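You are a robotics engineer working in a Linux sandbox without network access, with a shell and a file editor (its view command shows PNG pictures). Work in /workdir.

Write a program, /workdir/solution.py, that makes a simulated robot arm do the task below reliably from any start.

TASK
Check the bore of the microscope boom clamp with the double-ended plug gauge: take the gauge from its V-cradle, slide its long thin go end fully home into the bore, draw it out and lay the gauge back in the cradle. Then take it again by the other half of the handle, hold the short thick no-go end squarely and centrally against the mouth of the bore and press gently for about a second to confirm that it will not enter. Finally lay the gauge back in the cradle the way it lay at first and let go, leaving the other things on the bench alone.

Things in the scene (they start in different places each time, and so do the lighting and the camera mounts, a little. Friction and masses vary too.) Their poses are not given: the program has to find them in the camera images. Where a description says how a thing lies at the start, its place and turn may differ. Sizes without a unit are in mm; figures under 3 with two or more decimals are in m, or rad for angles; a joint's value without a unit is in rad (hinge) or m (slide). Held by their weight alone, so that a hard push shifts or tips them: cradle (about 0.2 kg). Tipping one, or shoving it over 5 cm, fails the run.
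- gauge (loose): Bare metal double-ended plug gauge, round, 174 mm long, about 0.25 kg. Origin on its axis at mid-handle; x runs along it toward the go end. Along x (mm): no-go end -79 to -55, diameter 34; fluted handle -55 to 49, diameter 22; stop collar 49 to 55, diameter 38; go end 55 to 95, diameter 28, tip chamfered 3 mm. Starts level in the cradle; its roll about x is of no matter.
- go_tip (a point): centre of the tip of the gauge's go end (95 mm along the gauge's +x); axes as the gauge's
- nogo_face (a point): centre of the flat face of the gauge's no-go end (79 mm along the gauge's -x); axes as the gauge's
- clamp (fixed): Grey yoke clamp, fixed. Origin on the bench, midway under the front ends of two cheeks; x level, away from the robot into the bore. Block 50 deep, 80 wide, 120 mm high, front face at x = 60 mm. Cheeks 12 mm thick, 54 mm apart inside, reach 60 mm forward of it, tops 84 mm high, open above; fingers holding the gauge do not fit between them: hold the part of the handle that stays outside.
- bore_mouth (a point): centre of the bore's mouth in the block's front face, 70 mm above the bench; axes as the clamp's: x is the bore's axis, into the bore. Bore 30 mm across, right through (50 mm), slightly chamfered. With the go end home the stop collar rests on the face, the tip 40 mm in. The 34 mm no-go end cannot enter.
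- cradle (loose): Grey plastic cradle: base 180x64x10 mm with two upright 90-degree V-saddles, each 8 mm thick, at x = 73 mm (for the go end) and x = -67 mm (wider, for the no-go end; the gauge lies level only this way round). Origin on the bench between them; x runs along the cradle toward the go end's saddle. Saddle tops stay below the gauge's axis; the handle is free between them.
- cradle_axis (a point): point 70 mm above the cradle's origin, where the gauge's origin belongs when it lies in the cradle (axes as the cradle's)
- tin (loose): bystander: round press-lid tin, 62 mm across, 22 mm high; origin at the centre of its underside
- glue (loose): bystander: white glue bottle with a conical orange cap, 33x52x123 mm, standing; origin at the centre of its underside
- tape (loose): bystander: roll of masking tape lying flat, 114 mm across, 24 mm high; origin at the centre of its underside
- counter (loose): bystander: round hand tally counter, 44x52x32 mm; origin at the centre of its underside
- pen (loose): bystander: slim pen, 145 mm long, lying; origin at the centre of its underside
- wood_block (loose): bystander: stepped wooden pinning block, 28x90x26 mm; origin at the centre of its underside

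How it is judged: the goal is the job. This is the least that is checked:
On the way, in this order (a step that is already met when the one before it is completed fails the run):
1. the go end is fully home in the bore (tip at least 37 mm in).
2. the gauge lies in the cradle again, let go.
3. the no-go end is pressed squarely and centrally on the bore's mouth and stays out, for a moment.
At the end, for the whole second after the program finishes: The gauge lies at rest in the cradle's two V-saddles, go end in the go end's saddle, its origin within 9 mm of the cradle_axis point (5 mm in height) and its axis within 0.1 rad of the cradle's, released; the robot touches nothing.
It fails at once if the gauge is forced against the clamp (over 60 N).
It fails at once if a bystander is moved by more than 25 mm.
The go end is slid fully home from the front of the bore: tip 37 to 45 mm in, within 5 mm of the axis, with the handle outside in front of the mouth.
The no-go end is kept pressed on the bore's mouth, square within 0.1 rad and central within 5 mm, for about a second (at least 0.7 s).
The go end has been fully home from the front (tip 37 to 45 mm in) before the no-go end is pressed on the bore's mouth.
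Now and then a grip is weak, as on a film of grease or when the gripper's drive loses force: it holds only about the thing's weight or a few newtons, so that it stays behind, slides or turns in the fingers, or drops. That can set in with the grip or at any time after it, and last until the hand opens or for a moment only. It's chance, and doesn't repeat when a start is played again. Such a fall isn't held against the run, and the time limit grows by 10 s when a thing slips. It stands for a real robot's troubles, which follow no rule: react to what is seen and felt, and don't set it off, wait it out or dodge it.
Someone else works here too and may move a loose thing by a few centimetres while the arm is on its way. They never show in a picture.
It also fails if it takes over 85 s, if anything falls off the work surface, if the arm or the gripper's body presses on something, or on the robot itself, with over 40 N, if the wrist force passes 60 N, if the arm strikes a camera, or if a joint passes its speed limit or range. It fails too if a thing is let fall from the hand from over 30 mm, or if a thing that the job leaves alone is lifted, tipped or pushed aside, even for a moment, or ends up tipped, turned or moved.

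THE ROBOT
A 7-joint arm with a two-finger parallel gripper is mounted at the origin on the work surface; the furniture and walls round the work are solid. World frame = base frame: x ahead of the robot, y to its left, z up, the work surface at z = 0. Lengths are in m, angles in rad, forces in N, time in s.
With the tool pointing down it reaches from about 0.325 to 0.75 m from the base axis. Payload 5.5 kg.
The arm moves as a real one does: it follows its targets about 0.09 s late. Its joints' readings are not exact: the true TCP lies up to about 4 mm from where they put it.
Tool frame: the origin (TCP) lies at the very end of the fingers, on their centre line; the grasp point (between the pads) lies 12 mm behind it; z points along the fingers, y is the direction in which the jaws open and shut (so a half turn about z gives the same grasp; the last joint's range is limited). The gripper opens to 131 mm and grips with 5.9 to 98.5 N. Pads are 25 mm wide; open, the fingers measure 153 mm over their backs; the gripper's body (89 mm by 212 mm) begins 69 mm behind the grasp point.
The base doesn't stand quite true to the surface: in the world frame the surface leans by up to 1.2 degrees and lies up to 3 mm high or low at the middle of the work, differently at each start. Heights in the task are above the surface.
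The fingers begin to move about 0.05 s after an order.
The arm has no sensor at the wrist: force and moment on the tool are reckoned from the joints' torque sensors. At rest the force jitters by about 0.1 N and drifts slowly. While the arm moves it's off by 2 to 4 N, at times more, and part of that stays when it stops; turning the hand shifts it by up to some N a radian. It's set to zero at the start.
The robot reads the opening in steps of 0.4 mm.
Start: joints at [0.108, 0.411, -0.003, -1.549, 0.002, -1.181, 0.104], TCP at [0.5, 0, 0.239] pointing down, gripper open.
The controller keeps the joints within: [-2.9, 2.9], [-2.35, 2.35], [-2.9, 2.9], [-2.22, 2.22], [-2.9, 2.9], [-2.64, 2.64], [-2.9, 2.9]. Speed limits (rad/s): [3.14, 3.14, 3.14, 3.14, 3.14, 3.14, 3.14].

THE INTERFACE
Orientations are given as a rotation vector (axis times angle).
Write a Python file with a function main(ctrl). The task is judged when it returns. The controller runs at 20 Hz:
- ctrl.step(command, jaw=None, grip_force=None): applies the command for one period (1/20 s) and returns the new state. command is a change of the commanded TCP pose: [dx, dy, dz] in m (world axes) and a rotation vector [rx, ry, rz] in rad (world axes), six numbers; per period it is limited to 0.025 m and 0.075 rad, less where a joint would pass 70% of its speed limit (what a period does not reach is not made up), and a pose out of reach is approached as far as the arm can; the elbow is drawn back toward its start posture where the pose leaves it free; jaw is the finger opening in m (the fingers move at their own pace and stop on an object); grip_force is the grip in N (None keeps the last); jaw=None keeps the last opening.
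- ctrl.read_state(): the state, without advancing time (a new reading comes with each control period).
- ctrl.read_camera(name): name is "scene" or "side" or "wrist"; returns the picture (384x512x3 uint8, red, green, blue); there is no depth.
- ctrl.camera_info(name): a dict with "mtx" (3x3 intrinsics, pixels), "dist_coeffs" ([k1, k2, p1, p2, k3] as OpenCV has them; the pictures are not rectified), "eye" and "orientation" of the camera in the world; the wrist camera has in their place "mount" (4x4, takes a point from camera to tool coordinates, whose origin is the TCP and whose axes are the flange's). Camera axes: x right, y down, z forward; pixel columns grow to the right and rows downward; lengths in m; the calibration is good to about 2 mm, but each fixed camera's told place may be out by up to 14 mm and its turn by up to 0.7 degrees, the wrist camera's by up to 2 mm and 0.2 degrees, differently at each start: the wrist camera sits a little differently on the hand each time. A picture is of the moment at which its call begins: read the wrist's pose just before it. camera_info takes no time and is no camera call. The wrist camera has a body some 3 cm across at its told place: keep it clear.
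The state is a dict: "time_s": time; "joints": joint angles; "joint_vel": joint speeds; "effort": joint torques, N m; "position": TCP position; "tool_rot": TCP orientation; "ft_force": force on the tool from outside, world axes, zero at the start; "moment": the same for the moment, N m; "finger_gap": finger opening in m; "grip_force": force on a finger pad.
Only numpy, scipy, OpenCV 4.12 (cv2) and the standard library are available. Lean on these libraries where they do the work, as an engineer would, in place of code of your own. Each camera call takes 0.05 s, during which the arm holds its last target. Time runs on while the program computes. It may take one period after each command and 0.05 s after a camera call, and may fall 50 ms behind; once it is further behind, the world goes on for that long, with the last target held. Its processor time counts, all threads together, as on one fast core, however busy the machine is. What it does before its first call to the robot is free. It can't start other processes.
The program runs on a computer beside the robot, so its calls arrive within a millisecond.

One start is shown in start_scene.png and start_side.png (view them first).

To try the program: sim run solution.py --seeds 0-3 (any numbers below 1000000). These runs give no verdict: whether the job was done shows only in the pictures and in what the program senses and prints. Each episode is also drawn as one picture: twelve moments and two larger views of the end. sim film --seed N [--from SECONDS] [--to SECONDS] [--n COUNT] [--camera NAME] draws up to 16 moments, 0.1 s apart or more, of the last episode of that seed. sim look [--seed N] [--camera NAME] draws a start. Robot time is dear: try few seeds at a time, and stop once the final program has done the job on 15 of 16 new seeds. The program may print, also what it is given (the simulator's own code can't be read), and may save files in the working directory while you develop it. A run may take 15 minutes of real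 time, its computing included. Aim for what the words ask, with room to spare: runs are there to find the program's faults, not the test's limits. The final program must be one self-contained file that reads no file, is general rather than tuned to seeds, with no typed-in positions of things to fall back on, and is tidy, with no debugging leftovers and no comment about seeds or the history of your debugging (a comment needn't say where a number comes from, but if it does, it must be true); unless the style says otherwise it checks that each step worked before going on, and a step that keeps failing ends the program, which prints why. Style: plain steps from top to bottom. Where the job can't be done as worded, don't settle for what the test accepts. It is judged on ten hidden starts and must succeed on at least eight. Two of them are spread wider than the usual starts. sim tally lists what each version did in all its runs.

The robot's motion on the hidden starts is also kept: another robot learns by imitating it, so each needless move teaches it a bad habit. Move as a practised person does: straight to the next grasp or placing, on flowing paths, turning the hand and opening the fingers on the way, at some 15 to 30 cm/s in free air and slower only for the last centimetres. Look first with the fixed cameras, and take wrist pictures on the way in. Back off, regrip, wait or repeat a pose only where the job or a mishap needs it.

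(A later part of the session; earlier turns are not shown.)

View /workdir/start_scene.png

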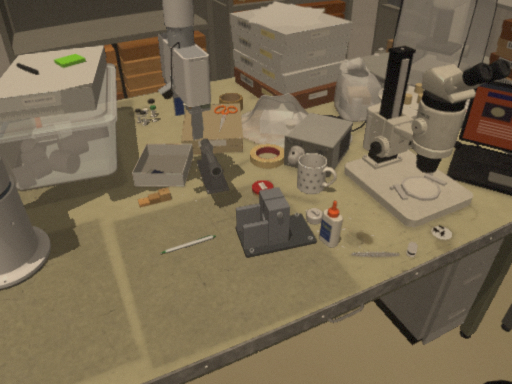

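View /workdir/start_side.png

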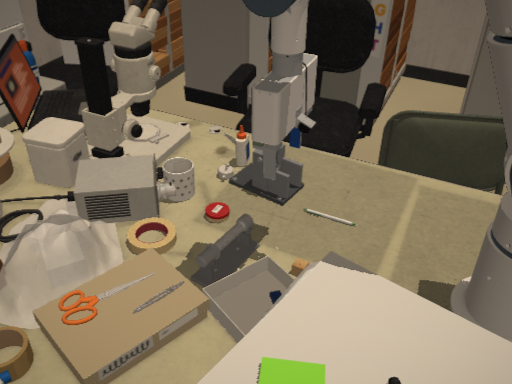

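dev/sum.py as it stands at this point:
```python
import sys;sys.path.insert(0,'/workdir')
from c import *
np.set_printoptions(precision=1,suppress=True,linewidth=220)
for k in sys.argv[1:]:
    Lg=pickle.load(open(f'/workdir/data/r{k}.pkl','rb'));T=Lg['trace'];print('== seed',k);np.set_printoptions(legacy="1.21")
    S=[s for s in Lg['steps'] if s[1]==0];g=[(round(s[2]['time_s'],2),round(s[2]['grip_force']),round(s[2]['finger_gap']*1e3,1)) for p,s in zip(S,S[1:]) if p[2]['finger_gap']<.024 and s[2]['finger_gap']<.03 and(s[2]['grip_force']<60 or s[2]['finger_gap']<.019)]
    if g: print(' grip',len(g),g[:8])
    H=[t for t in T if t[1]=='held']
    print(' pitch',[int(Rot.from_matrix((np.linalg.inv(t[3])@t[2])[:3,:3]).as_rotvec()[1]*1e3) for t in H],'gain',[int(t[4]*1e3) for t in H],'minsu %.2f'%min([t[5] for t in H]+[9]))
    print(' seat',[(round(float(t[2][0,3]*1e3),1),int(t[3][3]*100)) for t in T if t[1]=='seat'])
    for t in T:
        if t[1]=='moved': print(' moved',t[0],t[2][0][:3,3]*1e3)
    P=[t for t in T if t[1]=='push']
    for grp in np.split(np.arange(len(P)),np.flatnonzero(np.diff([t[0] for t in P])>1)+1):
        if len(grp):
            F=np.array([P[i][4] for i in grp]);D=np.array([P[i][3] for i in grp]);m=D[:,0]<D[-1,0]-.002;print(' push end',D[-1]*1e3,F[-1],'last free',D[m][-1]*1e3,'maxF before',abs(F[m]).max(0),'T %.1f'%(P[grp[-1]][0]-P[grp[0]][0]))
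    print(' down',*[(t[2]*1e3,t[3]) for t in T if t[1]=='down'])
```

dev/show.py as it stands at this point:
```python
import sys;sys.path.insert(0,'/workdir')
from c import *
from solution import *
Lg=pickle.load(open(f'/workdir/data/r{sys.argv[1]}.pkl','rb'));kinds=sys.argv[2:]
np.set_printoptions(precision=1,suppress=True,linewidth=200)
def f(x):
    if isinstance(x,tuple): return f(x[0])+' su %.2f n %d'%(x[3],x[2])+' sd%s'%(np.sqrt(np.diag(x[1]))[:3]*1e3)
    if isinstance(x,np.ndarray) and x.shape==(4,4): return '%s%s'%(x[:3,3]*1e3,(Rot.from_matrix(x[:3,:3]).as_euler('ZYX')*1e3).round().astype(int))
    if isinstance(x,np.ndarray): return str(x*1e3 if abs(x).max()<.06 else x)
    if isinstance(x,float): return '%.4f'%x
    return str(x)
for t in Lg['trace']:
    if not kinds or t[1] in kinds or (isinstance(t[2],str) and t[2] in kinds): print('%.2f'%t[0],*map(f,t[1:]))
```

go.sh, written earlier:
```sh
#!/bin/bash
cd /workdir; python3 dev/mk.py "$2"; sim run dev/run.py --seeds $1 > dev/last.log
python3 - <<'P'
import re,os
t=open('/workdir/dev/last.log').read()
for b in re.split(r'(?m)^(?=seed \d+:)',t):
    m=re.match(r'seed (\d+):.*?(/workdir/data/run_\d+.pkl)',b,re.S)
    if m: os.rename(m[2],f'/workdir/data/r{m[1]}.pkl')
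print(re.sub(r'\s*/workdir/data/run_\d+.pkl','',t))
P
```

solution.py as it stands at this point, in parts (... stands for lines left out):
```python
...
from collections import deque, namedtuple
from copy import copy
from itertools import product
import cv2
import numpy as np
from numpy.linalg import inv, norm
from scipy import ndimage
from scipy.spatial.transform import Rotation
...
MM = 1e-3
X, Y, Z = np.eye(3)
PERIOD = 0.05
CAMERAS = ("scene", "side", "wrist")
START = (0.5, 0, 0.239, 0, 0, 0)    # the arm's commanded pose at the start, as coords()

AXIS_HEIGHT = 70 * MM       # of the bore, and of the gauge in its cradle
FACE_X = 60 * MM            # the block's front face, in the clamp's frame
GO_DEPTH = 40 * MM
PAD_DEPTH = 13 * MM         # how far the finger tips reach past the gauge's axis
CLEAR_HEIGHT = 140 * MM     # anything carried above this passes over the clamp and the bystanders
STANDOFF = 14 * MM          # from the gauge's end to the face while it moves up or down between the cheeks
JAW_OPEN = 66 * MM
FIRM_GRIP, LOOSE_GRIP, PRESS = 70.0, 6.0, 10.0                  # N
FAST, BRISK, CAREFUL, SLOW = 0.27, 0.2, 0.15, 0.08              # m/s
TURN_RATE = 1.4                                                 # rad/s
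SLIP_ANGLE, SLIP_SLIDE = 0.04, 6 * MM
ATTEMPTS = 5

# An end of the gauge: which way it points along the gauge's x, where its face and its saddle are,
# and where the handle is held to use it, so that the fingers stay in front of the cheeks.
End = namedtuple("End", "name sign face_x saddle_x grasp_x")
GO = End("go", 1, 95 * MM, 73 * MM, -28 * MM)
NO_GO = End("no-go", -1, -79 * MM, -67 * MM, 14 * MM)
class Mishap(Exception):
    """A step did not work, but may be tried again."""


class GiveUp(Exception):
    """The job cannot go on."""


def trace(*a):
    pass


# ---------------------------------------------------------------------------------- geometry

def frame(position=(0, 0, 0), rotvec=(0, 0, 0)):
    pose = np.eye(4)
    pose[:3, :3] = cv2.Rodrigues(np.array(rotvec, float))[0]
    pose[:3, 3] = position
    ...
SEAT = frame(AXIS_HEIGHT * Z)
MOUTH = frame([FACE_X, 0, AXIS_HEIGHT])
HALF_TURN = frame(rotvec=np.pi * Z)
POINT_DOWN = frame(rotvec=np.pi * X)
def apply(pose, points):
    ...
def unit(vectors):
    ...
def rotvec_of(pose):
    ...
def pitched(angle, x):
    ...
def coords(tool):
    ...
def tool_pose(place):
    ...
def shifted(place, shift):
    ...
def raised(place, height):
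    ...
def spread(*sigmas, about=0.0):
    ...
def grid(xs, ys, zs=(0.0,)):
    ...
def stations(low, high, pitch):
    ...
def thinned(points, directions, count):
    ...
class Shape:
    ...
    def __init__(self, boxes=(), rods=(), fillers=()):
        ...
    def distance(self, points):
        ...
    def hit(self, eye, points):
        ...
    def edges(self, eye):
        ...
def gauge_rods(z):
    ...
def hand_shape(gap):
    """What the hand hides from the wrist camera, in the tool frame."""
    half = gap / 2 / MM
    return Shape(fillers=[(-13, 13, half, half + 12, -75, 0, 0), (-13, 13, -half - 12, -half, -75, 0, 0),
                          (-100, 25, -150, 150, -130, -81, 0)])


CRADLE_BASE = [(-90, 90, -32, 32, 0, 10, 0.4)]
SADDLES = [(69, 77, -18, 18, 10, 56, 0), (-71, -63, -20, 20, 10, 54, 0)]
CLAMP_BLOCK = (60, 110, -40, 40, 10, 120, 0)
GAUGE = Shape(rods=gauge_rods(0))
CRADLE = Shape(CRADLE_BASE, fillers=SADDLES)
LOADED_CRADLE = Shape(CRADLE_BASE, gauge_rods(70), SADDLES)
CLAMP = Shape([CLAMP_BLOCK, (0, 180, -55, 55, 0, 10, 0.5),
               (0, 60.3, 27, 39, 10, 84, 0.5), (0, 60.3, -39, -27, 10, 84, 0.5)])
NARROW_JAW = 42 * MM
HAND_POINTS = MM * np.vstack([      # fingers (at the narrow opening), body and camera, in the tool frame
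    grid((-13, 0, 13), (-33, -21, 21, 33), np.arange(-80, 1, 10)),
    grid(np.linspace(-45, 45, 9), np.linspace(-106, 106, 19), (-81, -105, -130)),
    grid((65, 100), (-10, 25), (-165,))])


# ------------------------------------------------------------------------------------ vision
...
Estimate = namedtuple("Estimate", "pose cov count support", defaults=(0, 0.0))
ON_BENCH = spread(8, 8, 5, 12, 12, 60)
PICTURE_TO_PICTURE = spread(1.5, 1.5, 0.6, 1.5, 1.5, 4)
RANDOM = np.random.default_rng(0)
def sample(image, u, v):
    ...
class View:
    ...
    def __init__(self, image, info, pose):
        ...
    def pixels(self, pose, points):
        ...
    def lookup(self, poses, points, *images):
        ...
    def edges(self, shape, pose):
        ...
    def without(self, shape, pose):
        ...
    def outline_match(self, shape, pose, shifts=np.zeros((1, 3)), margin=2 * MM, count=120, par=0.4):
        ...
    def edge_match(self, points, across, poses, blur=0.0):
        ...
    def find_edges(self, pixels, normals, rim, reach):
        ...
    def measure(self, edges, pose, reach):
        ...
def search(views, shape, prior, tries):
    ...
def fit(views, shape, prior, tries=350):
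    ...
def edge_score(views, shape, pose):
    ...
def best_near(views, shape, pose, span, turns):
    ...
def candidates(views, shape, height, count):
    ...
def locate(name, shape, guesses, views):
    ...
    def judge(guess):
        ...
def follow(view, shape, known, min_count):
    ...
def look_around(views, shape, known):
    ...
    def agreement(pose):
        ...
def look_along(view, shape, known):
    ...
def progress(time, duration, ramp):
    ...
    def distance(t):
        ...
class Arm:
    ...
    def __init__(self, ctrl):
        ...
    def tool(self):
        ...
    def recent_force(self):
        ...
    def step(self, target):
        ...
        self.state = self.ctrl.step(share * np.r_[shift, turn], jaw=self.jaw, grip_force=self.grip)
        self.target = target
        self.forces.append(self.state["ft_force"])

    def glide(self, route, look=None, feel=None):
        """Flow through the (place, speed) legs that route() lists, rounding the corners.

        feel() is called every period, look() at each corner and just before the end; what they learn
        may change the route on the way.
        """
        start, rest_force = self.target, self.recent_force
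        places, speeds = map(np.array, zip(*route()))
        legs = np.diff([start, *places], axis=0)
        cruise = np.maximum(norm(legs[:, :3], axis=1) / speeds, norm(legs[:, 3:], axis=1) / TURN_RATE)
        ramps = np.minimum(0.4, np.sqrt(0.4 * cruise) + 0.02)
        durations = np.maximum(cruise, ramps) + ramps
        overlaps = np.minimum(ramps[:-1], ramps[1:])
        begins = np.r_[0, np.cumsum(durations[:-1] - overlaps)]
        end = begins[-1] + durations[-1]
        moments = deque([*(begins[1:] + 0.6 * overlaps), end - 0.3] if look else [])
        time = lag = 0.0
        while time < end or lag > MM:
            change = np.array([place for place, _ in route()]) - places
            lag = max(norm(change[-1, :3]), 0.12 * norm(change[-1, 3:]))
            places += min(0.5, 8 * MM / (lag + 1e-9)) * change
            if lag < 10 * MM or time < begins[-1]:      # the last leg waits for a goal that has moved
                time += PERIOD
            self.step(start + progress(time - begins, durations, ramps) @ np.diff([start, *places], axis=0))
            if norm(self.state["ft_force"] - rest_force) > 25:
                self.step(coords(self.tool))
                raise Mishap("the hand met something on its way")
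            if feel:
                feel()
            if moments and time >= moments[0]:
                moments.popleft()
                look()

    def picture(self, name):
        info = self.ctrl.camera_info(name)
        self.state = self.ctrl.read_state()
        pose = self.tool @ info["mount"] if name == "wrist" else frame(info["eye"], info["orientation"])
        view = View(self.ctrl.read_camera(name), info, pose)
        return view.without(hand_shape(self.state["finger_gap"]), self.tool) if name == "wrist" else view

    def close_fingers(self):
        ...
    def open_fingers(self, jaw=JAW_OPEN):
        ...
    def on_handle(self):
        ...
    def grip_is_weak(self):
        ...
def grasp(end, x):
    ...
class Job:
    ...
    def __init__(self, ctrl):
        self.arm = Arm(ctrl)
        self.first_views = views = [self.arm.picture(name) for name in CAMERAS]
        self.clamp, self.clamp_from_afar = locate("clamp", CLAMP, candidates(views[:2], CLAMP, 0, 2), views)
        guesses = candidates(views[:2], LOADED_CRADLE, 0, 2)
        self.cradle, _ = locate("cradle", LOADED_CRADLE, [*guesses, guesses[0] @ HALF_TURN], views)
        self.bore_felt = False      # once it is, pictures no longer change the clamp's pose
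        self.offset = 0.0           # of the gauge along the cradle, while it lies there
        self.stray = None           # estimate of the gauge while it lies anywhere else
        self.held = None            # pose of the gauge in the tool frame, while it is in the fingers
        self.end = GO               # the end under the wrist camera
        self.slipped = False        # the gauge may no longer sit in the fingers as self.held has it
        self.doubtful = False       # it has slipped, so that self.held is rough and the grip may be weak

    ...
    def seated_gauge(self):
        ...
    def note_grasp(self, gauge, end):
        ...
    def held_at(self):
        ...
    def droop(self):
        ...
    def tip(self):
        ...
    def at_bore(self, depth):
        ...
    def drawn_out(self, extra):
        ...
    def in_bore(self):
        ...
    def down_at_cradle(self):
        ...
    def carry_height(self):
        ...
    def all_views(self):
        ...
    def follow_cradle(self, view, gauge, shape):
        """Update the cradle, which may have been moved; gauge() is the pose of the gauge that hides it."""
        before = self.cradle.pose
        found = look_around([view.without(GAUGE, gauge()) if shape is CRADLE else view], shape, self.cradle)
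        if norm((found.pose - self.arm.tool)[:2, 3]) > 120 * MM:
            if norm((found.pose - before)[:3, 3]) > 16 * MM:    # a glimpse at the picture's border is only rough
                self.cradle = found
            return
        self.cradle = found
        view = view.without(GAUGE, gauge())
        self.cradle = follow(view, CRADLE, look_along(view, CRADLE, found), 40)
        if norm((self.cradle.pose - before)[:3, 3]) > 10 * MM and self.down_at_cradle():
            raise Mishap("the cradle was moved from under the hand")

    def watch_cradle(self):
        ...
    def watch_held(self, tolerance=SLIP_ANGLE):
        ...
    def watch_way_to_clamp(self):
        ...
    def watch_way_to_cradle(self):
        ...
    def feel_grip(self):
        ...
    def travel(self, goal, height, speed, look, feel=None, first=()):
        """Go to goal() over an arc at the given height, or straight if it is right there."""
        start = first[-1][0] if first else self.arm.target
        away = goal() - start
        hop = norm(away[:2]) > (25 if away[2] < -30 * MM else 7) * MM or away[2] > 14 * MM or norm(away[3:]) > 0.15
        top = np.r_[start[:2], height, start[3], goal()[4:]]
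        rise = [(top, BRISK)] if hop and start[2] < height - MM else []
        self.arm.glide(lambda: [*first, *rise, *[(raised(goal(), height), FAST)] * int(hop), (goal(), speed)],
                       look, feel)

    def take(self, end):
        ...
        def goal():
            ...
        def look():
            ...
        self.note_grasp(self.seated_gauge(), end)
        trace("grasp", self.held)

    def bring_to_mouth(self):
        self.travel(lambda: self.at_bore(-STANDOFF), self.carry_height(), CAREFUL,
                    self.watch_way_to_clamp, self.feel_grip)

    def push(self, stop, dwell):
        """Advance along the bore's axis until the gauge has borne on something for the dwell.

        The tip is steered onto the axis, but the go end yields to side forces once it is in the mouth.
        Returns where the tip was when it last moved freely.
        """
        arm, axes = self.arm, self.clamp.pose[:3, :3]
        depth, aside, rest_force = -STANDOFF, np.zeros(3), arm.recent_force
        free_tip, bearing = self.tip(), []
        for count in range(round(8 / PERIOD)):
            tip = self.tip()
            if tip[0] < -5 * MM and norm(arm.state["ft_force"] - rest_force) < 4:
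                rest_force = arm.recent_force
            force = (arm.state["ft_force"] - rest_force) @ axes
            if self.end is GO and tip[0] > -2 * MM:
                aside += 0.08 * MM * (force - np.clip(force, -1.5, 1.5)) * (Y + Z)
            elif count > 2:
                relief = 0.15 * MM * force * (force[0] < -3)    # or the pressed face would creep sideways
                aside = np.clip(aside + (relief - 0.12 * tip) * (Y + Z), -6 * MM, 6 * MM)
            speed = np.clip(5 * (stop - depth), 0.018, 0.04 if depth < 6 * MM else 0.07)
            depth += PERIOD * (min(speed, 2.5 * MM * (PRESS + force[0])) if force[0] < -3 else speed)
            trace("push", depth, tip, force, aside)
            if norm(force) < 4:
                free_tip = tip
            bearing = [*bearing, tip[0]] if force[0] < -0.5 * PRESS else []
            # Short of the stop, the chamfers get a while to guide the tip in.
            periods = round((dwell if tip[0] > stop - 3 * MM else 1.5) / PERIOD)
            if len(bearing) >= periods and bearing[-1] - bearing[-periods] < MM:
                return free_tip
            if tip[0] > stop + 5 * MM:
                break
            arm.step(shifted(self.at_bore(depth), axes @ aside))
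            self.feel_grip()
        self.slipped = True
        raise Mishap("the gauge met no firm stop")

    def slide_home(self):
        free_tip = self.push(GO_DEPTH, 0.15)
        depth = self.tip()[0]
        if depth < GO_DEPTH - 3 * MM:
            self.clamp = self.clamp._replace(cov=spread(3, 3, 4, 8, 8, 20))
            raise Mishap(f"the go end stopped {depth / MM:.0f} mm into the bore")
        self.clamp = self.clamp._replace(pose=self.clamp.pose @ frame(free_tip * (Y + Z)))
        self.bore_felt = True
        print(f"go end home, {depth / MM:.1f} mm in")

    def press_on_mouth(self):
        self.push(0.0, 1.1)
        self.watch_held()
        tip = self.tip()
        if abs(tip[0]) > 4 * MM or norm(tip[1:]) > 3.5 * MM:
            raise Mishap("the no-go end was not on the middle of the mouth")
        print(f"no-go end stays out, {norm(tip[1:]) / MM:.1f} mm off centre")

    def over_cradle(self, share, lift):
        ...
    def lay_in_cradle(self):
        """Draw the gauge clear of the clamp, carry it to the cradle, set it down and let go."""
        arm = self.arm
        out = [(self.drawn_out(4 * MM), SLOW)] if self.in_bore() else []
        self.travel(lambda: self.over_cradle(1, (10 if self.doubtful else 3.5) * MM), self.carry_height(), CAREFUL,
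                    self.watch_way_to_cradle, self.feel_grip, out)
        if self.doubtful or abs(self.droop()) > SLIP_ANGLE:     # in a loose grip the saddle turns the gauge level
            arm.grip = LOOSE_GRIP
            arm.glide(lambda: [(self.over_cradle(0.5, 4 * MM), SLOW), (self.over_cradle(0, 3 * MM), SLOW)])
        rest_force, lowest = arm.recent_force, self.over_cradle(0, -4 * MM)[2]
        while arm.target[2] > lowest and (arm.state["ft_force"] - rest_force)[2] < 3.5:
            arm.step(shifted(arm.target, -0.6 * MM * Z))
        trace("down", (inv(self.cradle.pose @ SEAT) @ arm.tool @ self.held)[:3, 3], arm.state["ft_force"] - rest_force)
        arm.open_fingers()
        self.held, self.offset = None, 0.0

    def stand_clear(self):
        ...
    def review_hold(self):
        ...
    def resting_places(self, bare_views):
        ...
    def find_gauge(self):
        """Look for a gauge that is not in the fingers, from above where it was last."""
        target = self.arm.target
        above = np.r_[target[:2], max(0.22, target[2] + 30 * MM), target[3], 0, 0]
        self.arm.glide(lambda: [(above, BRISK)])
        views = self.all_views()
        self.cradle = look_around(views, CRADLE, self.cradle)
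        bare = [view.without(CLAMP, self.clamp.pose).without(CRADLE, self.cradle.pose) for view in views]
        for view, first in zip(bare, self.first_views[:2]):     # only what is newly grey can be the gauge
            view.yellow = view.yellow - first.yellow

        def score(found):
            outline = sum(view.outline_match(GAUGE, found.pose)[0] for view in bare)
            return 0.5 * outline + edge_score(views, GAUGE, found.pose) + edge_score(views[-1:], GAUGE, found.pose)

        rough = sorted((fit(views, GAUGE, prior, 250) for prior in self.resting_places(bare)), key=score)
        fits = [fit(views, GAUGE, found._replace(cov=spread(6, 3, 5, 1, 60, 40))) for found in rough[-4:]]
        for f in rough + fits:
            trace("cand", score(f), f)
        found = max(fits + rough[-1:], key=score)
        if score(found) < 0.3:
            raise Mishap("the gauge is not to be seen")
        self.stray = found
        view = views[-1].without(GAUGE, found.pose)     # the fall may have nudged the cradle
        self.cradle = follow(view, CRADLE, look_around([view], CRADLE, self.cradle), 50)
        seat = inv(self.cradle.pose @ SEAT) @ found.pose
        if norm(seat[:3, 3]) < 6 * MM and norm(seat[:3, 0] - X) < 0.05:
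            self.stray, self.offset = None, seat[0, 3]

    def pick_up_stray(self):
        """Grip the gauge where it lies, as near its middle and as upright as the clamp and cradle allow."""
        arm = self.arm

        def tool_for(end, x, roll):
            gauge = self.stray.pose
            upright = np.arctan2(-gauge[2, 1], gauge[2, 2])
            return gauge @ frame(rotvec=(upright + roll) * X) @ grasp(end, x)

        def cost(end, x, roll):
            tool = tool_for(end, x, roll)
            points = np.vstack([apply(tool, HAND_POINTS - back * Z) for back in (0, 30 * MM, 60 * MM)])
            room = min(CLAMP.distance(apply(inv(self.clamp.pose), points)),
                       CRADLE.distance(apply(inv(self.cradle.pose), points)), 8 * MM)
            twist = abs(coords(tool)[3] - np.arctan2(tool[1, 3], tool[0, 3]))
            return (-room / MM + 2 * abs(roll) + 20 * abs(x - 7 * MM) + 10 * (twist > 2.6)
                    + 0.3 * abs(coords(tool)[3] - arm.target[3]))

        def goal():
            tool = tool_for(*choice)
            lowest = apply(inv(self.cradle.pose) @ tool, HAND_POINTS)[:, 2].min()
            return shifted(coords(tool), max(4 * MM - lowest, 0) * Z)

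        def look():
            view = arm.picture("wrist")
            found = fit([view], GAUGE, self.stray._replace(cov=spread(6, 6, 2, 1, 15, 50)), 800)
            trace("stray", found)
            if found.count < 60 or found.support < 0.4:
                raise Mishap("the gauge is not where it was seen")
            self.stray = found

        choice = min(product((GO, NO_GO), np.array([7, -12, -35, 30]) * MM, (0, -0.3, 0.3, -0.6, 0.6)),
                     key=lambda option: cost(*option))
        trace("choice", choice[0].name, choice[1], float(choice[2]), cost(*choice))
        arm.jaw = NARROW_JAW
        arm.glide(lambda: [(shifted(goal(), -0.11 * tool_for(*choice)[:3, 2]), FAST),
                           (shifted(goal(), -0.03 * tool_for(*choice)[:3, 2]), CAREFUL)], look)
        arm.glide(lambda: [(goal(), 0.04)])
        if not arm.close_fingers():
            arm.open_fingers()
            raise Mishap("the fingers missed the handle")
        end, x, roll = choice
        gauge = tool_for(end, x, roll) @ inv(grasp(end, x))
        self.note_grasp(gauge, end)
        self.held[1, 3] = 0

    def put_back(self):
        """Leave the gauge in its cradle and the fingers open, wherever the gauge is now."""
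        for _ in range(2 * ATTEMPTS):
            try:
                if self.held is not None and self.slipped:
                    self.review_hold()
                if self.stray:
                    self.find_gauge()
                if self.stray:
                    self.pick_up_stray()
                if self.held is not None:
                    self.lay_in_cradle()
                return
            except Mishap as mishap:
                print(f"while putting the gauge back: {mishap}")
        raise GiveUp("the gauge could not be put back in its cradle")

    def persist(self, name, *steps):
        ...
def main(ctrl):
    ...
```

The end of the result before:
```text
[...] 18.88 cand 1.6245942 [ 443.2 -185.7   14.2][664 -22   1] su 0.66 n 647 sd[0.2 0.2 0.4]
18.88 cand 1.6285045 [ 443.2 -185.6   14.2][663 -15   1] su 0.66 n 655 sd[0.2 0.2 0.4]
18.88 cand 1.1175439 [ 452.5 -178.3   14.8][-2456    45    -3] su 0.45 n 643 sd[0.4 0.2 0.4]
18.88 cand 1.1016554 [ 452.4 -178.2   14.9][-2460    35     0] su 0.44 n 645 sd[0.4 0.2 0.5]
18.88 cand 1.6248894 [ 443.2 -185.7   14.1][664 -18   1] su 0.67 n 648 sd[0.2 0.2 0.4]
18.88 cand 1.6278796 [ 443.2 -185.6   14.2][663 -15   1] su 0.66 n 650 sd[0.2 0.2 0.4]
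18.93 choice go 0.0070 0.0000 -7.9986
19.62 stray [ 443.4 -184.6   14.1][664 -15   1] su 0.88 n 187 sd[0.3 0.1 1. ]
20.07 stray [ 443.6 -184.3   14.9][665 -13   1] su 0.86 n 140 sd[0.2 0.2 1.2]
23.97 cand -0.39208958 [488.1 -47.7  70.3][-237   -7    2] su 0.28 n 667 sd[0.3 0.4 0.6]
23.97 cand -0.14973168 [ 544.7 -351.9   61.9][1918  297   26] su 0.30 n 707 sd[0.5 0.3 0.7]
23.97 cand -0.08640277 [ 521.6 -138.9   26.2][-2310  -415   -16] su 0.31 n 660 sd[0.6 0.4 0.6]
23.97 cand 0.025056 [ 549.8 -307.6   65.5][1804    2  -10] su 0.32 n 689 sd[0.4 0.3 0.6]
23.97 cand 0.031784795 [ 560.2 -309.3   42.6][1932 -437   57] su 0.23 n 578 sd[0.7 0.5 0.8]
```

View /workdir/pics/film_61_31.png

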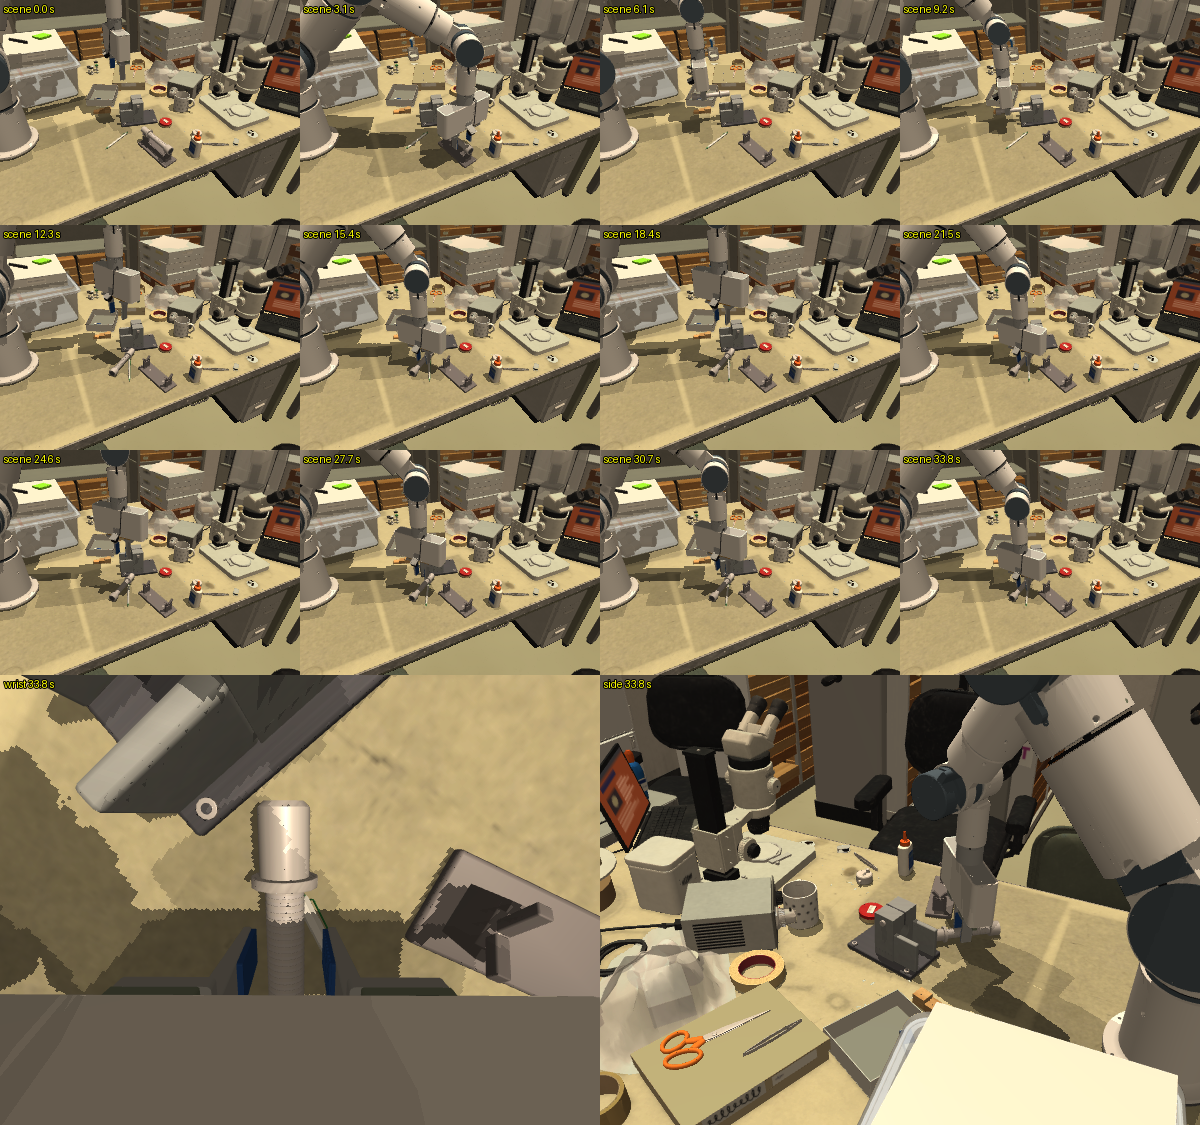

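```bash
cd /workdir && python3 - <<'E'
s=open('solution.py').read()
def rep(a,b):
    global s
    assert s.count(a)==1,a
    s=s.replace(a,b)
rep('''            if norm(self.state["ft_force"] - rest_force) > 25:
                self.step(coords(self.tool))
                raise''','''            if norm(self.state["ft_force"] - rest_force) > 25:
                self.give_way(self.state["ft_force"] - rest_force)
                raise''')
rep('''    def picture(self, name):''','''    def creep(self, shift):
        """Move slowly by the shift, unless the hand bears on something first; say whether it does."""
        rest_force, way = self.recent_force, unit(shift)
        for _ in range(round(norm(shift) / (0.6 * MM))):
            self.step(shifted(self.target, 0.6 * MM * way))
            if (self.state["ft_force"] - rest_force) @ way < -3.5:
                return True
        return False

    def give_way(self, force):
        """Back off a little from where the hand is, the way that a force pushes it."""
        relieved = shifted(coords(self.tool), 2 * MM * unit(force))
        for _ in range(6):
            self.step(relieved)

    def picture(self, name):''')
rep('''        rest_force, lowest = arm.recent_force, self.over_cradle(0, -4 * MM)[2]
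        while arm.target[2] > lowest and (arm.state["ft_force"] - rest_force)[2] < 3.5:
            arm.step(shifted(arm.target, -0.6 * MM * Z))
        trace("down", (inv(self.cradle.pose @ SEAT) @ arm.tool @ self.held)[:3, 3], arm.state["ft_force"] - rest_force)
''','''        arm.creep((self.over_cradle(0, -4 * MM) - arm.target)[2] * Z)
        trace("down", (inv(self.cradle.pose @ SEAT) @ arm.tool @ self.held)[:3, 3], arm.state["ft_force"])
''')
rep('''                    + 0.3 * abs(coords(tool)[3] - arm.target[3]))''','''                    + 0.3 * abs(coords(tool)[3] - arm.target[3]) + 2 * self.missed_at.count(x))''')
rep('''max(4 * MM - lowest, 0) * Z)''','''max(9 * MM - lowest, 0) * Z)''')
old=s[s.index("        arm.jaw = NARROW_JAW\n"):s.index("    def put_back")]
rep(old,'''        end, x, roll = choice
        way = tool_for(*choice)[:3, 2]
        arm.jaw = NARROW_JAW
        arm.glide(lambda: [(shifted(goal(), -0.11 * way), FAST), (shifted(goal(), -0.03 * way), CAREFUL)], look)
        self.missed_at.append(x)
        arm.glide(lambda: [(shifted(goal(), -7 * MM * way), 0.04)])
        if arm.creep(7 * MM * way):
            arm.give_way(-way)
        if not arm.close_fingers():
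            arm.open_fingers(NARROW_JAW)
            raise Mishap("the fingers missed the handle")
        self.missed_at.clear()
        self.note_grasp(tool_for(*choice) @ inv(grasp(end, x)), end)
        self.held[1, 3] = 0

''')
rep('''        self.held = None            # pose''','''        self.missed_at = []         # where along its handle the stray gauge could not be gripped
        self.held = None            # pose''')
open('solution.py','w').write(s)
E
dev/go.sh 31 "inject(1,[6.6],[0.3])"; cd dev; python3 sum.py 31;python3 show.py 31 review choice stray moved held grasp down| cut -c1-170
```

```text
seed 31: ran (33.91 s, 2.01 s of it while the program computed)
  peaks (forces smoothed over 0.04 s; joint_speed as a share of its limit): {'wrist_N': 11.89, 'joint_speed': 0.55}
  printed:
    inject 1 6.6 0.3
    go end home, 40.2 mm in
    while putting the gauge back: the grip gave way
    while putting the gauge back: the grip gave way
    no-go end stays out, 2.7 mm off centre
    done: the gauge lies in its cradle
seed 31 drawn, picture: /workdir/pics/film_62_31.png
1 run

== seed 31
 pitch [0, 4, 5, -3, -3, 18, 17, -4, -12, -12, -7, -10, -14, -25] gain [0, 6, 7, 0, -1, 2, 1, 0, 1, 0, 0, 0, 0, 0] minsu 0.71
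 seat [(-2.6, 70), (0.1, 73), (-0.1, 75), (-0.5, 68)]
 moved 2.4 [ 548.2 -316.4   -2.8]
 moved 9.9 [ 550.  -321.    -3.1]
 push end [40.2 -0.1 -2.1] [-9.6  1.4  0.8] last free [37.9  0.1 -0.3] maxF before [2.1 0.9 1. ] T 1.5
 push end [ 0.3 -2.1 -1.7] [-10.6  -1.7   0.6] last free [-2.6  0.8 -0.4] maxF before [0.9 0.6 1. ] T 1.8
 down (array([ 0.7,  1.3, -1.1]), array([-5.6, -0.9,  2.5])) (array([ 0.1,  0.1, -1.2]), array([-0.9,  0.4,  7. ]))
2.40 moved [ 548.2 -316.4   -2.8][1806   -6  -11] su 0.79 n 346 sd[0.4 0.1 0.7]
3.65 grasp [ 27.3   1.7 -13.6][   0   -2 3140]
4.45 held [ 27.1   1.5 -13.6][  -1   -2 3140] [ 27.3   1.7 -13.6][   0   -2 3140] 7.0244074e-05 0.8387 [ 548.5 -309.9  150. ][1743  -15   -3] su 0.84 n 123 sd[0.1 0.2 0.4
6.00 held [ 27.2   1.4 -13.6][  -1   -6 3140] [ 27.1   1.5 -13.6][  -1   -2 3140] 0.0061770976 0.7615 [444.2 -41.4 155.9][-171  -16    4] su 0.81 n 116 sd[0.2 0.2 0.4]
6.50 held [ 27.2   1.5 -13.5][  -1   -7 3140] [ 27.2   1.4 -13.6][  -1   -2 3140] 0.0072919726 0.7615 [439.5 -37.3  95.9][-243  -18    3] su 0.79 n 130 sd[0.1 0.2 0.4]
9.40 held [ 27.    1.5 -13.8][  -1    2 3140] [ 27.1   1.5 -13.6][  -1   -2 3140] -0.0008814335 0.7385 [439.8 -36.1  73.5][-241  -16    2] su 0.72 n 130 sd[0.2 0.2 0.4]
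9.90 held [ 27.1   1.4 -13.8][  -1    2 3140] [ 27.1   1.5 -13.6][  -1   -2 3140] -0.0015268624 0.8385 [437.4 -39.5 149.8][-195   -9   -9] su 0.79 n 129 sd[0.1 0.2 0.4]
9.90 moved [ 550.  -321.    -3.1][1802   -5  -11] su 0.71 n 63 sd[1.  0.5 1.7]
10.58 review [ 15.9   1.2 -40.6][  -7 1050 3135] [ 467.6 -124.1  188.8][  408 -1059   -38] su 0.19 n 58 sd[1.  0.4 1.1]
13.06 choice go 0.0070 0.0000 -7.9255
13.86 stray [ 457.8 -205.4   13.9][641 -31   3] su 0.82 n 192 sd[0.3 0.1 1. ]
14.31 stray [ 458.3 -205.    14.4][641 -27   3] su 0.86 n 140 sd[0.2 0.2 1.3]
17.46 held [-5.8 -0.2 -9.3][  -4  -18 3141] [-6.7  0.  -9.2][   1    0 3141] 0.0024076551 0.7059 [ 461.9 -208.5  151.3][700  11 -10] su 0.77 n 104 sd[0.2 0.4 0.5]
18.31 held [-5.7 -0.1 -9.3][  -6  -17 3141] [-5.5 -0.2 -9.2][  -2    0 3141] 0.001689434 0.7143 [ 541.9 -312.1  157.3][1721   15  -13] su 0.76 n 105 sd[0.2 0.4 0.5]
19.51 down [ 0.7  1.3 -1.1] [-5.6 -0.9  2.5]
23.61 grasp [ 14.4   2.1 -15. ][3141   -1 3140]
24.36 held [ 14.9   1.7 -14.9][3140    4 3140] [ 14.4   2.1 -15. ][3141   -1 3140] -0.00043874234 0.7794 [ 542.4 -317.2  149.2][1831   11   -7] su 0.81 n 68 sd[0.3 0.3 0.
25.51 held [ 14.6   1.6 -14.8][3140   12 3140] [ 14.9   1.8 -15. ][3140   -1 3140] 0.0013570711 0.7206 [456.5 -51.  157.3][2855    7   -4] su 0.74 n 68 sd[0.4 0.2 0.5]
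26.01 held [ 14.6   1.6 -14.8][3140   12 3140] [ 14.8   1.6 -15. ][3140   -1 3140] 0.0005529672 0.8676 [455.3 -38.9  95.3][2908    8   -4] su 0.87 n 68 sd[0.2 0.2 0.5]
28.11 held [ 14.4   1.5 -14.9][3140    7 3140] [ 14.7   1.6 -15. ][3140   -1 3140] -6.16312e-05 0.8529 [464.7 -44.3  66. ][2896   -5    0] su 0.87 n 68 sd[0.3 0.2 0.5]
28.71 held [ 14.6   1.6 -14.9][3140   10 3140] [ 14.5   1.5 -15. ][3140   -1 3140] -0.00020447373 0.8235 [454.3 -39.4  69.4][2900    0   -2] su 0.82 n 68 sd[0.2 0.2 0.5]
29.26 held [ 14.6   1.6 -14.8][3139   13 3140] [ 14.7   1.6 -15. ][3140   -1 3140] -1.4126301e-05 0.7941 [454.8 -43.9 150.3][2875  -15  -12] su 0.81 n 68 sd[0.3 0.2 0.5]
30.36 held [ 14.4   1.4 -14.6][3141   25 3140] [ 14.7   1.6 -15. ][3140   -1 3140] 0.00027837604 0.7206 [ 537.  -305.5  156. ][1865  -27  -13] su 0.76 n 68 sd[0.3 0.2 0.5
31.51 down [ 0.1  0.1 -1.2] [-0.9  0.4  7. ]
```

```bash
cd /workdir/dev; python3 - <<'E'
import pickle,numpy as np
np.set_printoptions(precision=1,suppress=True,linewidth=200)
for k in (31,):
  L=pickle.load(open(f'/workdir/data/r{k}.pkl','rb'))
  for t in L['trace']:
    if t[1]=='push' and t[0]>15: print('%.2f %.1f'%(t[0],t[2]*1e3),t[3]*1e3,t[4],t[5]*1e3)
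E
```

```text
26.31 -12.0 [-13.7   0.4   0.2] [-0.5  0.3 -0.2] [0. 0. 0.]
26.36 -10.0 [-13.8   0.3  -0.3] [0.1 0.2 1. ] [0. 0. 0.]
26.41 -8.0 [-14.2   0.1  -0.6] [-0.7  0.2  0.8] [0. 0. 0.]
26.46 -6.0 [-13.2  -0.2  -1. ] [-0.9 -0.5 -0.2] [0.  0.  0.1]
26.51 -4.5 [-10.4   0.5  -0.6] [-0.  -0.  -0.2] [ 0.  -0.   0.2]
26.56 -3.4 [-7.8  1.8 -0.4] [-0.3  0.6 -0.4] [ 0.  -0.2  0.2]
26.61 -2.5 [-5.6  2.4 -0.3] [-0.1  0.4 -0.5] [ 0.  -0.5  0.3]
26.66 -1.6 [-4.3  2.3 -0.3] [-0.4  0.2 -0.4] [ 0.  -0.8  0.3]
26.71 -0.7 [-3.3  1.7 -0.4] [-0.6  0.1 -0.5] [ 0.  -1.   0.4]
26.76 0.2 [-2.6  0.8 -0.4] [-0.2 -0.  -1. ] [ 0.  -1.1  0.4]
26.81 1.1 [-1.7  0.  -0.3] [-0.3 -0.4 -0.4] [ 0.  -1.1  0.5]
26.86 2.0 [-0.7 -0.4 -0.2] [-0.7 -0.4 -0.3] [ 0.  -1.1  0.5]
26.91 2.9 [ 0.2 -0.7 -0.1] [-2.4 -0.3  0.4] [ 0.  -1.   0.5]
26.96 3.7 [ 0.2 -0.9 -0.5] [-3.6 -0.2 -0. ] [ 0.  -0.9  0.6]
27.01 4.3 [ 0.2 -1.  -0.9] [-5.6  0.5  0. ] [ 0.  -0.7  0.7]
27.06 4.5 [ 0.2 -1.1 -1.2] [-8.1  0.8  0.3] [ 0.  -0.5  0.9]
27.11 4.6 [ 0.2 -1.2 -1.5] [-9.5  1.1  0.5] [ 0.  -0.1  1.1]
27.16 4.6 [ 0.3 -1.4 -1.6] [-10.1   1.7   0. ] [0.  0.3 1.3]
27.21 4.6 [ 0.2 -1.6 -1.6] [-10.    1.8  -0.5] [0.  0.7 1.4]
27.26 4.6 [ 0.2 -2.  -1.5] [-9.7  1.3 -1.4] [0.  1.2 1.4]
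27.31 4.7 [ 0.3 -2.4 -1.3] [-9.4  1.  -1.7] [0.  1.6 1.3]
27.36 4.7 [ 0.3 -2.3 -1.2] [-9.6 -0.1 -2.3] [0.  1.9 1.1]
27.41 4.7 [ 0.2 -2.2 -1.2] [-9.9 -1.  -2.1] [0.  2.  0.9]
27.46 4.8 [ 0.3 -2.1 -1.4] [-9.8 -1.7 -1. ] [0.  2.  0.9]
27.51 4.8 [ 0.3 -2.1 -1.5] [-10.1  -2.    0.1] [0.  2.  1.1]
27.56 4.7 [ 0.3 -2.1 -1.6] [-10.4  -1.9   0.2] [0.  1.9 1.3]
27.61 4.7 [ 0.3 -2.  -1.6] [-10.3  -1.9  -0.3] [0.  1.9 1.5]
27.66 4.7 [ 0.3 -2.  -1.4] [-10.   -1.6  -1. ] [0.  1.9 1.5]
27.71 4.7 [ 0.2 -2.  -1.3] [-9.8 -1.8 -1.8] [0.  1.9 1.4]
27.76 4.7 [ 0.2 -2.  -1.2] [-9.6 -1.8 -2.3] [0.  1.9 1.2]
27.81 4.8 [ 0.2 -2.  -1.1] [-9.8 -1.8 -2.6] [0.  1.8 1. ]
27.86 4.8 [ 0.2 -2.  -1.2] [-9.7 -1.7 -1.9] [0.  1.8 0.8]
27.91 4.9 [ 0.2 -2.1 -1.4] [-9.5 -1.9 -1.3] [0.  1.8 0.8]
27.96 4.9 [ 0.2 -2.1 -1.6] [-9.7 -1.7 -0.2] [0.  1.8 1. ]
28.01 4.9 [ 0.3 -2.1 -1.7] [-10.2  -1.8   0.6] [0.  1.8 1.3]
28.06 4.8 [ 0.3 -2.1 -1.7] [-10.6  -1.7   0.6] [0.  1.7 1.6]
```

```bash
cd /workdir && python3 - <<'E'
import re
s=open('solution.py').read()
def rep(a,b):
    global s
    assert s.count(a)==1,a
    s=s.replace(a,b)
rep("FIRM_GRIP, LOOSE_GRIP, PRESS = 70.0, 6.0, 10.0                  # N\n","FIRM_GRIP, LOOSE_GRIP = 70.0, 6.0                               # N\nHOME_PRESS, GENTLE_PRESS = 10.0, 8.0                            # N\n")
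rep("def push(self, stop, dwell):","def push(self, stop, press, dwell):")
rep("(PRESS + force[0])","(press + force[0])")
rep("-0.5 * PRESS","-0.5 * press")
rep("self.push(GO_DEPTH, 0.15)","self.push(GO_DEPTH, HOME_PRESS, 0.15)")
rep("self.push(0.0, 1.1)","self.push(0.0, GENTLE_PRESS, 1.1)")
rep("relief = 0.15 * MM","relief = 0.1 * MM")
open('dev/traced.py','w').write(s)
# tidy
rep('''def trace(*a):
    pass


''','')
rep('''        for f in rough + fits:
            trace("cand", score(f), f)
''','')
s=re.sub(r'(?m)^ *trace\(.*\)\n','',s)
rep('''CLAMP_BLOCK = (60, 110, -40, 40, 10, 120, 0)
''','')
rep("Shape([CLAMP_BLOCK, ","Shape([(60, 110, -40, 40, 10, 120, 0), ")
rep('''NARROW_JAW = 42 * MM
''','')
rep("JAW_OPEN = 66 * MM","JAW_OPEN, NARROW_JAW = 66 * MM, 42 * MM")
rep('''look() at each corner and just before the end; what they learn
        may change the route on the way.''','''look() at each corner and shortly before the end; what they
        learn may change the route on the way.''')
rep('''        hop = norm(away[:2]) > (25 if away[2] < -30 * MM else 7) * MM or away[2] > 14 * MM or norm(away[3:]) > 0.15
''','''        leeway = 25 * MM if away[2] < -30 * MM else 7 * MM
        hop = norm(away[:2]) > leeway or away[2] > 14 * MM or norm(away[3:]) > 0.15
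''')
rep('''        self.travel(lambda: self.over_cradle(1, (10 if self.doubtful else 3.5) * MM), self.carry_height(), CAREFUL,
''','''        lift = 10 * MM if self.doubtful else 3.5 * MM
        self.travel(lambda: self.over_cradle(1, lift), self.carry_height(), CAREFUL,
''')
rep('''        before = self.cradle.pose
        found = look_around([view.without(GAUGE, gauge()) if shape is CRADLE else view], shape, self.cradle)
''','''        before = self.cradle.pose
        found = look_around([view.without(GAUGE, gauge()) if shape is CRADLE else view], shape, self.cradle)
''')
open('solution.py','w').write(s)
E
grep -n "trace\|seed" solution.py; awk 'length>115{print FILENAME": "FNR": "length}' solution.py; python3 -m pyflakes solution.py 2>&1 | head; python3 - <<'E'
import ast,re,collections
s=open('/workdir/solution.py').read();t=ast.parse(s)
names=[n.name for n in ast.walk(t) if isinstance(n,(ast.FunctionDef,ast.ClassDef))]+[n.id for n in ast.walk(t) if isinstance(n,ast.Name) and isinstance(n.ctx,ast.Store)]
print([n for n in set(names) if len(re.findall(r'\b'+n+r'\b',s))<2])
E
sed -n 425,720p solution.py
```

```text
['main']
    if moved.count > 30 and moved.support > 0.5 and agreement(moved.pose) > here + 0.05:
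        return moved._replace(cov=moved.cov + spread(4, 4, 2, 4, 4, 25))
    return known


def look_along(view, shape, known):
    """The estimate, slid along its x if the ends show elsewhere: a fit to the long sides cannot tell."""
    slides = np.arange(-50, 51) * MM
    scores = view.outline_match(shape, known.pose, np.outer(slides, known.pose[:3, 0]), count=240, par=0.6)
    best = (scores - 0.1 * np.abs(slides)).argmax()
    if scores[best] < max(0.04, scores[np.abs(slides) < 2.5 * MM].max() + 0.012):
        return known
    return Estimate(known.pose @ frame(slides[best] * X), known.cov + spread(2, 1, 0, 0, 0, 5))


# ------------------------------------------------------------------------------------ motion

def progress(time, duration, ramp):
    """The share of a leg done at a time, with the speed ramping smoothly up and down."""
    def distance(t):
        rising = np.clip(t, 0, ramp)
        return (rising - ramp / np.pi * np.sin(np.pi * rising / ramp)) / 2 + np.maximum(t - ramp, 0)

    return (distance(time) - distance(time - duration + ramp)) / (duration - ramp)


class Arm:
    """Steers the tool along targets given as coords(), and works the gripper and the cameras."""

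    def __init__(self, ctrl):
        self.ctrl = ctrl
        self.state = ctrl.read_state()
        self.target = np.array(START)
        self.sent = tool_pose(self.target)
        self.periods_adrift = 0
        self.jaw, self.grip = JAW_OPEN, FIRM_GRIP
        self.forces = deque([self.state["ft_force"]], maxlen=4)

    @property
    def tool(self):
        return frame(self.state["position"], self.state["tool_rot"])

    @property
    def recent_force(self):
        return np.mean(self.forces, axis=0)

    def step(self, target):
        """Command one period toward the target, making up any earlier command that the arm fell short of."""
        short = coords(self.sent) - coords(self.tool)
        adrift = norm(short[:3]) > 12 * MM or norm(short[3:]) > 0.05
        self.periods_adrift = self.periods_adrift + 1 if adrift and norm(self.state["joint_vel"]) < 0.06 else 0
        if self.periods_adrift > 2:
            self.sent, self.periods_adrift = self.tool, 0
        wanted = tool_pose(target)
        shift, turn = (wanted - self.sent)[:3, 3], rotvec_of(wanted @ inv(self.sent))
        share = min(1, 0.025 / (norm(shift) + 1e-9), 0.075 / (norm(turn) + 1e-9))
        self.sent = frame(self.sent[:3, 3] + share * shift, share * turn) @ frame(rotvec=rotvec_of(self.sent))
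        self.state = self.ctrl.step(share * np.r_[shift, turn], jaw=self.jaw, grip_force=self.grip)
        self.target = target
        self.forces.append(self.state["ft_force"])

    def glide(self, route, look=None, feel=None):
        """Flow through the (place, speed) legs that route() lists, rounding the corners.

        feel() is called every period, look() at each corner and shortly before the end; what they
        learn may change the route on the way.
        """
        start, rest_force = self.target, self.recent_force
        places, speeds = map(np.array, zip(*route()))
        legs = np.diff([start, *places], axis=0)
        cruise = np.maximum(norm(legs[:, :3], axis=1) / speeds, norm(legs[:, 3:], axis=1) / TURN_RATE)
        ramps = np.minimum(0.4, np.sqrt(0.4 * cruise) + 0.02)
        durations = np.maximum(cruise, ramps) + ramps
        overlaps = np.minimum(ramps[:-1], ramps[1:])
        begins = np.r_[0, np.cumsum(durations[:-1] - overlaps)]
        end = begins[-1] + durations[-1]
        moments = deque([*(begins[1:] + 0.6 * overlaps), end - 0.3] if look else [])
        time = lag = 0.0
        while time < end or lag > MM:
            change = np.array([place for place, _ in route()]) - places
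            lag = max(norm(change[-1, :3]), 0.12 * norm(change[-1, 3:]))
            places += min(0.5, 8 * MM / (lag + 1e-9)) * change
            if lag < 10 * MM or time < begins[-1]:      # the last leg waits for a goal that has moved
                time += PERIOD
            self.step(start + progress(time - begins, durations, ramps) @ np.diff([start, *places], axis=0))
            if norm(self.state["ft_force"] - rest_force) > 25:
                self.give_way(self.state["ft_force"] - rest_force)
                raise Mishap("the hand met something on its way")
            if feel:
                feel()
            if moments and time >= moments[0]:
                moments.popleft()
                look()

    def creep(self, shift):
        """Move slowly by the shift, unless the hand bears on something first; say whether it does."""
        rest_force, way = self.recent_force, unit(shift)
        for _ in range(round(norm(shift) / (0.6 * MM))):
            self.step(shifted(self.target, 0.6 * MM * way))
            if (self.state["ft_force"] - rest_force) @ way < -3.5:
                return True
        return False

    def give_way(self, force):
        """Back off a little from where the hand is, the way that a force pushes it."""
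        relieved = shifted(coords(self.tool), 2 * MM * unit(force))
        for _ in range(6):
            self.step(relieved)

    def picture(self, name):
        info = self.ctrl.camera_info(name)
        self.state = self.ctrl.read_state()
        pose = self.tool @ info["mount"] if name == "wrist" else frame(info["eye"], info["orientation"])
        view = View(self.ctrl.read_camera(name), info, pose)
        return view.without(hand_shape(self.state["finger_gap"]), self.tool) if name == "wrist" else view

    def close_fingers(self):
        """Grip, and say whether the fingers stopped on something as thick as the handle."""
        self.jaw, self.grip = 0.0, FIRM_GRIP
        last_gap = np.inf
        for count in range(16):
            self.step(self.target)
            gap = self.state["finger_gap"]
            if self.state["grip_force"] > 0.8 * FIRM_GRIP or count > 2 and gap > last_gap - 0.2 * MM:
                break
            last_gap = gap
        return self.on_handle()

    def open_fingers(self, jaw=JAW_OPEN):
        self.jaw = jaw
        for _ in range(16):
            self.step(self.target)
            if self.state["finger_gap"] > 32 * MM:
                return
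        raise GiveUp("the fingers do not open")

    def on_handle(self):
        return 17 * MM < self.state["finger_gap"] < 26 * MM

    def grip_is_weak(self):
        return self.state["grip_force"] < 0.8 * self.grip


# --------------------------------------------------------------------------------------- job

def grasp(end, x):
    """The tool's pose on the gauge's handle at x, with the wrist camera over the given end."""
    return frame([x, 0, -PAD_DEPTH], (end.sign < 0) * np.pi * Z) @ POINT_DOWN


class Job:
    """What is known of the clamp, the cradle and the gauge, and the steps that are done with them."""

    def __init__(self, ctrl):
        self.arm = Arm(ctrl)
        self.first_views = views = [self.arm.picture(name) for name in CAMERAS]
        self.clamp, self.clamp_from_afar = locate("clamp", CLAMP, candidates(views[:2], CLAMP, 0, 2), views)
        guesses = candidates(views[:2], LOADED_CRADLE, 0, 2)
        self.cradle, _ = locate("cradle", LOADED_CRADLE, [*guesses, guesses[0] @ HALF_TURN], views)
        self.bore_felt = False      # once it is, pictures no longer change the clamp's pose
        self.offset = 0.0           # of the gauge along the cradle, while it lies there
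        self.stray = None           # estimate of the gauge while it lies anywhere else
        self.missed_at = []         # where along its handle the stray gauge could not be gripped
        self.held = None            # pose of the gauge in the tool frame, while it is in the fingers
        self.end = GO               # the end under the wrist camera
        self.slipped = False        # the gauge may no longer sit in the fingers as self.held has it
        self.doubtful = False       # it has slipped, so that self.held is rough and the grip may be weak

    # What is known

    def seated_gauge(self):
        return self.cradle.pose @ SEAT @ frame(self.offset * X)

    def note_grasp(self, gauge, end):
        self.held, self.end, self.stray = inv(self.arm.tool) @ gauge, end, None
        self.slipped = self.doubtful = False

    def held_at(self):
        """Where along the gauge the pads are."""
        return apply(inv(self.held), -PAD_DEPTH * Z)[0]

    def droop(self):
        """By how much the gauge has turned in the fingers, go end down."""
        return np.arcsin(self.held[2, 0])

    def tip(self):
        """The middle of the working end's face, from the bore's mouth, in the clamp's axes."""
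        return apply(inv(self.clamp.pose @ MOUTH) @ self.arm.tool @ self.held, self.end.face_x * X)

    def at_bore(self, depth):
        """The place of the tool that puts the working end on the bore's axis, at this depth."""
        gauge = frame(depth * X, (self.end.sign < 0) * np.pi * Z) @ frame(-self.end.face_x * X)
        return coords(self.clamp.pose @ MOUTH @ gauge @ inv(self.held))

    def drawn_out(self, extra):
        """The place of the tool, straight back from where it is, that leaves the end clear of the face."""
        return shifted(self.arm.target, -(self.tip()[0] + STANDOFF + extra) * self.clamp.pose[:3, 0])

    def in_bore(self):
        return self.tip()[0] > -STANDOFF + 2 * MM and norm(self.tip()[1:]) < 25 * MM

    def down_at_cradle(self):
        """From this close the gauge's edges cannot be told from those of the cradle behind it."""
        hand = apply(inv(self.cradle.pose @ SEAT), self.arm.tool[:3, 3])
        return norm(hand[:2]) < 60 * MM and hand[2] < 35 * MM

    def carry_height(self):
        corners = apply(self.held, np.vstack(GAUGE.parts))
        return CLEAR_HEIGHT + max(corners[:, 2].max(), 0)

    # Looking and feeling

    def all_views(self):
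        """All three pictures, with the fixed cameras put right by where they saw the clamp."""
        views = [self.arm.picture(name) for name in CAMERAS]
        for view, seen in zip(views, self.clamp_from_afar):
            view.pose = frame(((self.clamp.pose - seen) @ MOUTH)[:3, 3]) @ view.pose
        return views

    def follow_cradle(self, view, gauge, shape):
        """Update the cradle, which may have been moved; gauge() is the pose of the gauge that hides it."""
        before = self.cradle.pose
        found = look_around([view.without(GAUGE, gauge()) if shape is CRADLE else view], shape, self.cradle)
        if norm((found.pose - self.arm.tool)[:2, 3]) > 120 * MM:
            if norm((found.pose - before)[:3, 3]) > 16 * MM:    # a glimpse at the picture's border is only rough
                self.cradle = found
            return
        self.cradle = found
        view = view.without(GAUGE, gauge())
        self.cradle = follow(view, CRADLE, look_along(view, CRADLE, found), 40)
        if norm((self.cradle.pose - before)[:3, 3]) > 10 * MM and self.down_at_cradle():
            raise Mishap("the cradle was moved from under the hand")

    def watch_cradle(self):
        """Update the cradle and the gauge in it; say whether the gauge is missing from it."""
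        view = self.arm.picture("wrist")
        self.follow_cradle(view, self.seated_gauge, LOADED_CRADLE)
        if self.down_at_cradle():
            return False
        gauge = fit([view], GAUGE, Estimate(self.seated_gauge(), spread(4, 1, 0.7, 1, 4, 6)))
        if gauge.count > 60 and gauge.support > 0.38:
            self.offset = (inv(self.cradle.pose) @ gauge.pose)[0, 3]
        return gauge.count > 60 and gauge.support <= 0.38

    def watch_held(self, tolerance=SLIP_ANGLE):
        """Update how the gauge sits in the fingers; return the wrist view of everything else."""
        view = self.arm.picture("wrist")
        gauge, x = self.arm.tool @ self.held, self.held_at()
        if not self.down_at_cradle():
            steady, free = (fit([view], GAUGE, Estimate(gauge, cov)) for cov in
                            (spread(2, 0.5, 0.1, 1, 1, 4, about=x), spread(4, 0.7, 0.5, 1, 70, 6, about=x)))
            change = inv(gauge) @ free.pose
            turn = abs(rotvec_of(change)[1])
            gain = edge_score([view], GAUGE, free.pose) - edge_score([view], GAUGE, steady.pose)
            moved = gain > 0.02 and (turn > SLIP_ANGLE or abs(change[0, 3]) > SLIP_SLIDE)
            if moved and turn > tolerance or max(steady.support, free.support) < 0.4:
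                self.slipped = True
                raise Mishap("the gauge moved in the fingers")
            gauge = free.pose if moved else steady.pose if steady.support > 0.65 else gauge
            self.held = inv(self.arm.tool) @ gauge
        return view.without(GAUGE, gauge)

    def watch_way_to_clamp(self):
        view = self.watch_held()
        if not self.bore_felt:
            self.clamp = follow(view, CLAMP, look_around([view], CLAMP, self.clamp), 90)

    def watch_way_to_cradle(self):
        view = self.watch_held(tolerance=0.2)
        self.follow_cradle(view, lambda: self.arm.tool @ self.held, CRADLE)

    def feel_grip(self):
        if not self.arm.on_handle() or self.arm.grip_is_weak() and not self.doubtful:
            self.slipped = True
            raise Mishap("the grip gave way")

    # Moves

    def travel(self, goal, height, speed, look, feel=None, first=()):
        """Go to goal() over an arc at the given height, or straight if it is right there."""
        start = first[-1][0] if first else self.arm.target
        away = goal() - start
        leeway = 25 * MM if away[2] < -30 * MM else 7 * MM
        hop = norm(away[:2]) > leeway or away[2] > 14 * MM or norm(away[3:]) > 0.15
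        top = np.r_[start[:2], height, start[3], goal()[4:]]
        rise = [(top, BRISK)] if hop and start[2] < height - MM else []
        self.arm.glide(lambda: [*first, *rise, *[(raised(goal(), height), FAST)] * int(hop), (goal(), speed)],
                       look, feel)

    def take(self, end):
        """Take the gauge from the cradle by the half of the handle away from the given end."""
        def goal():
            return coords(self.seated_gauge() @ grasp(end, end.grasp_x))

        def look():
            if self.watch_cradle():
```

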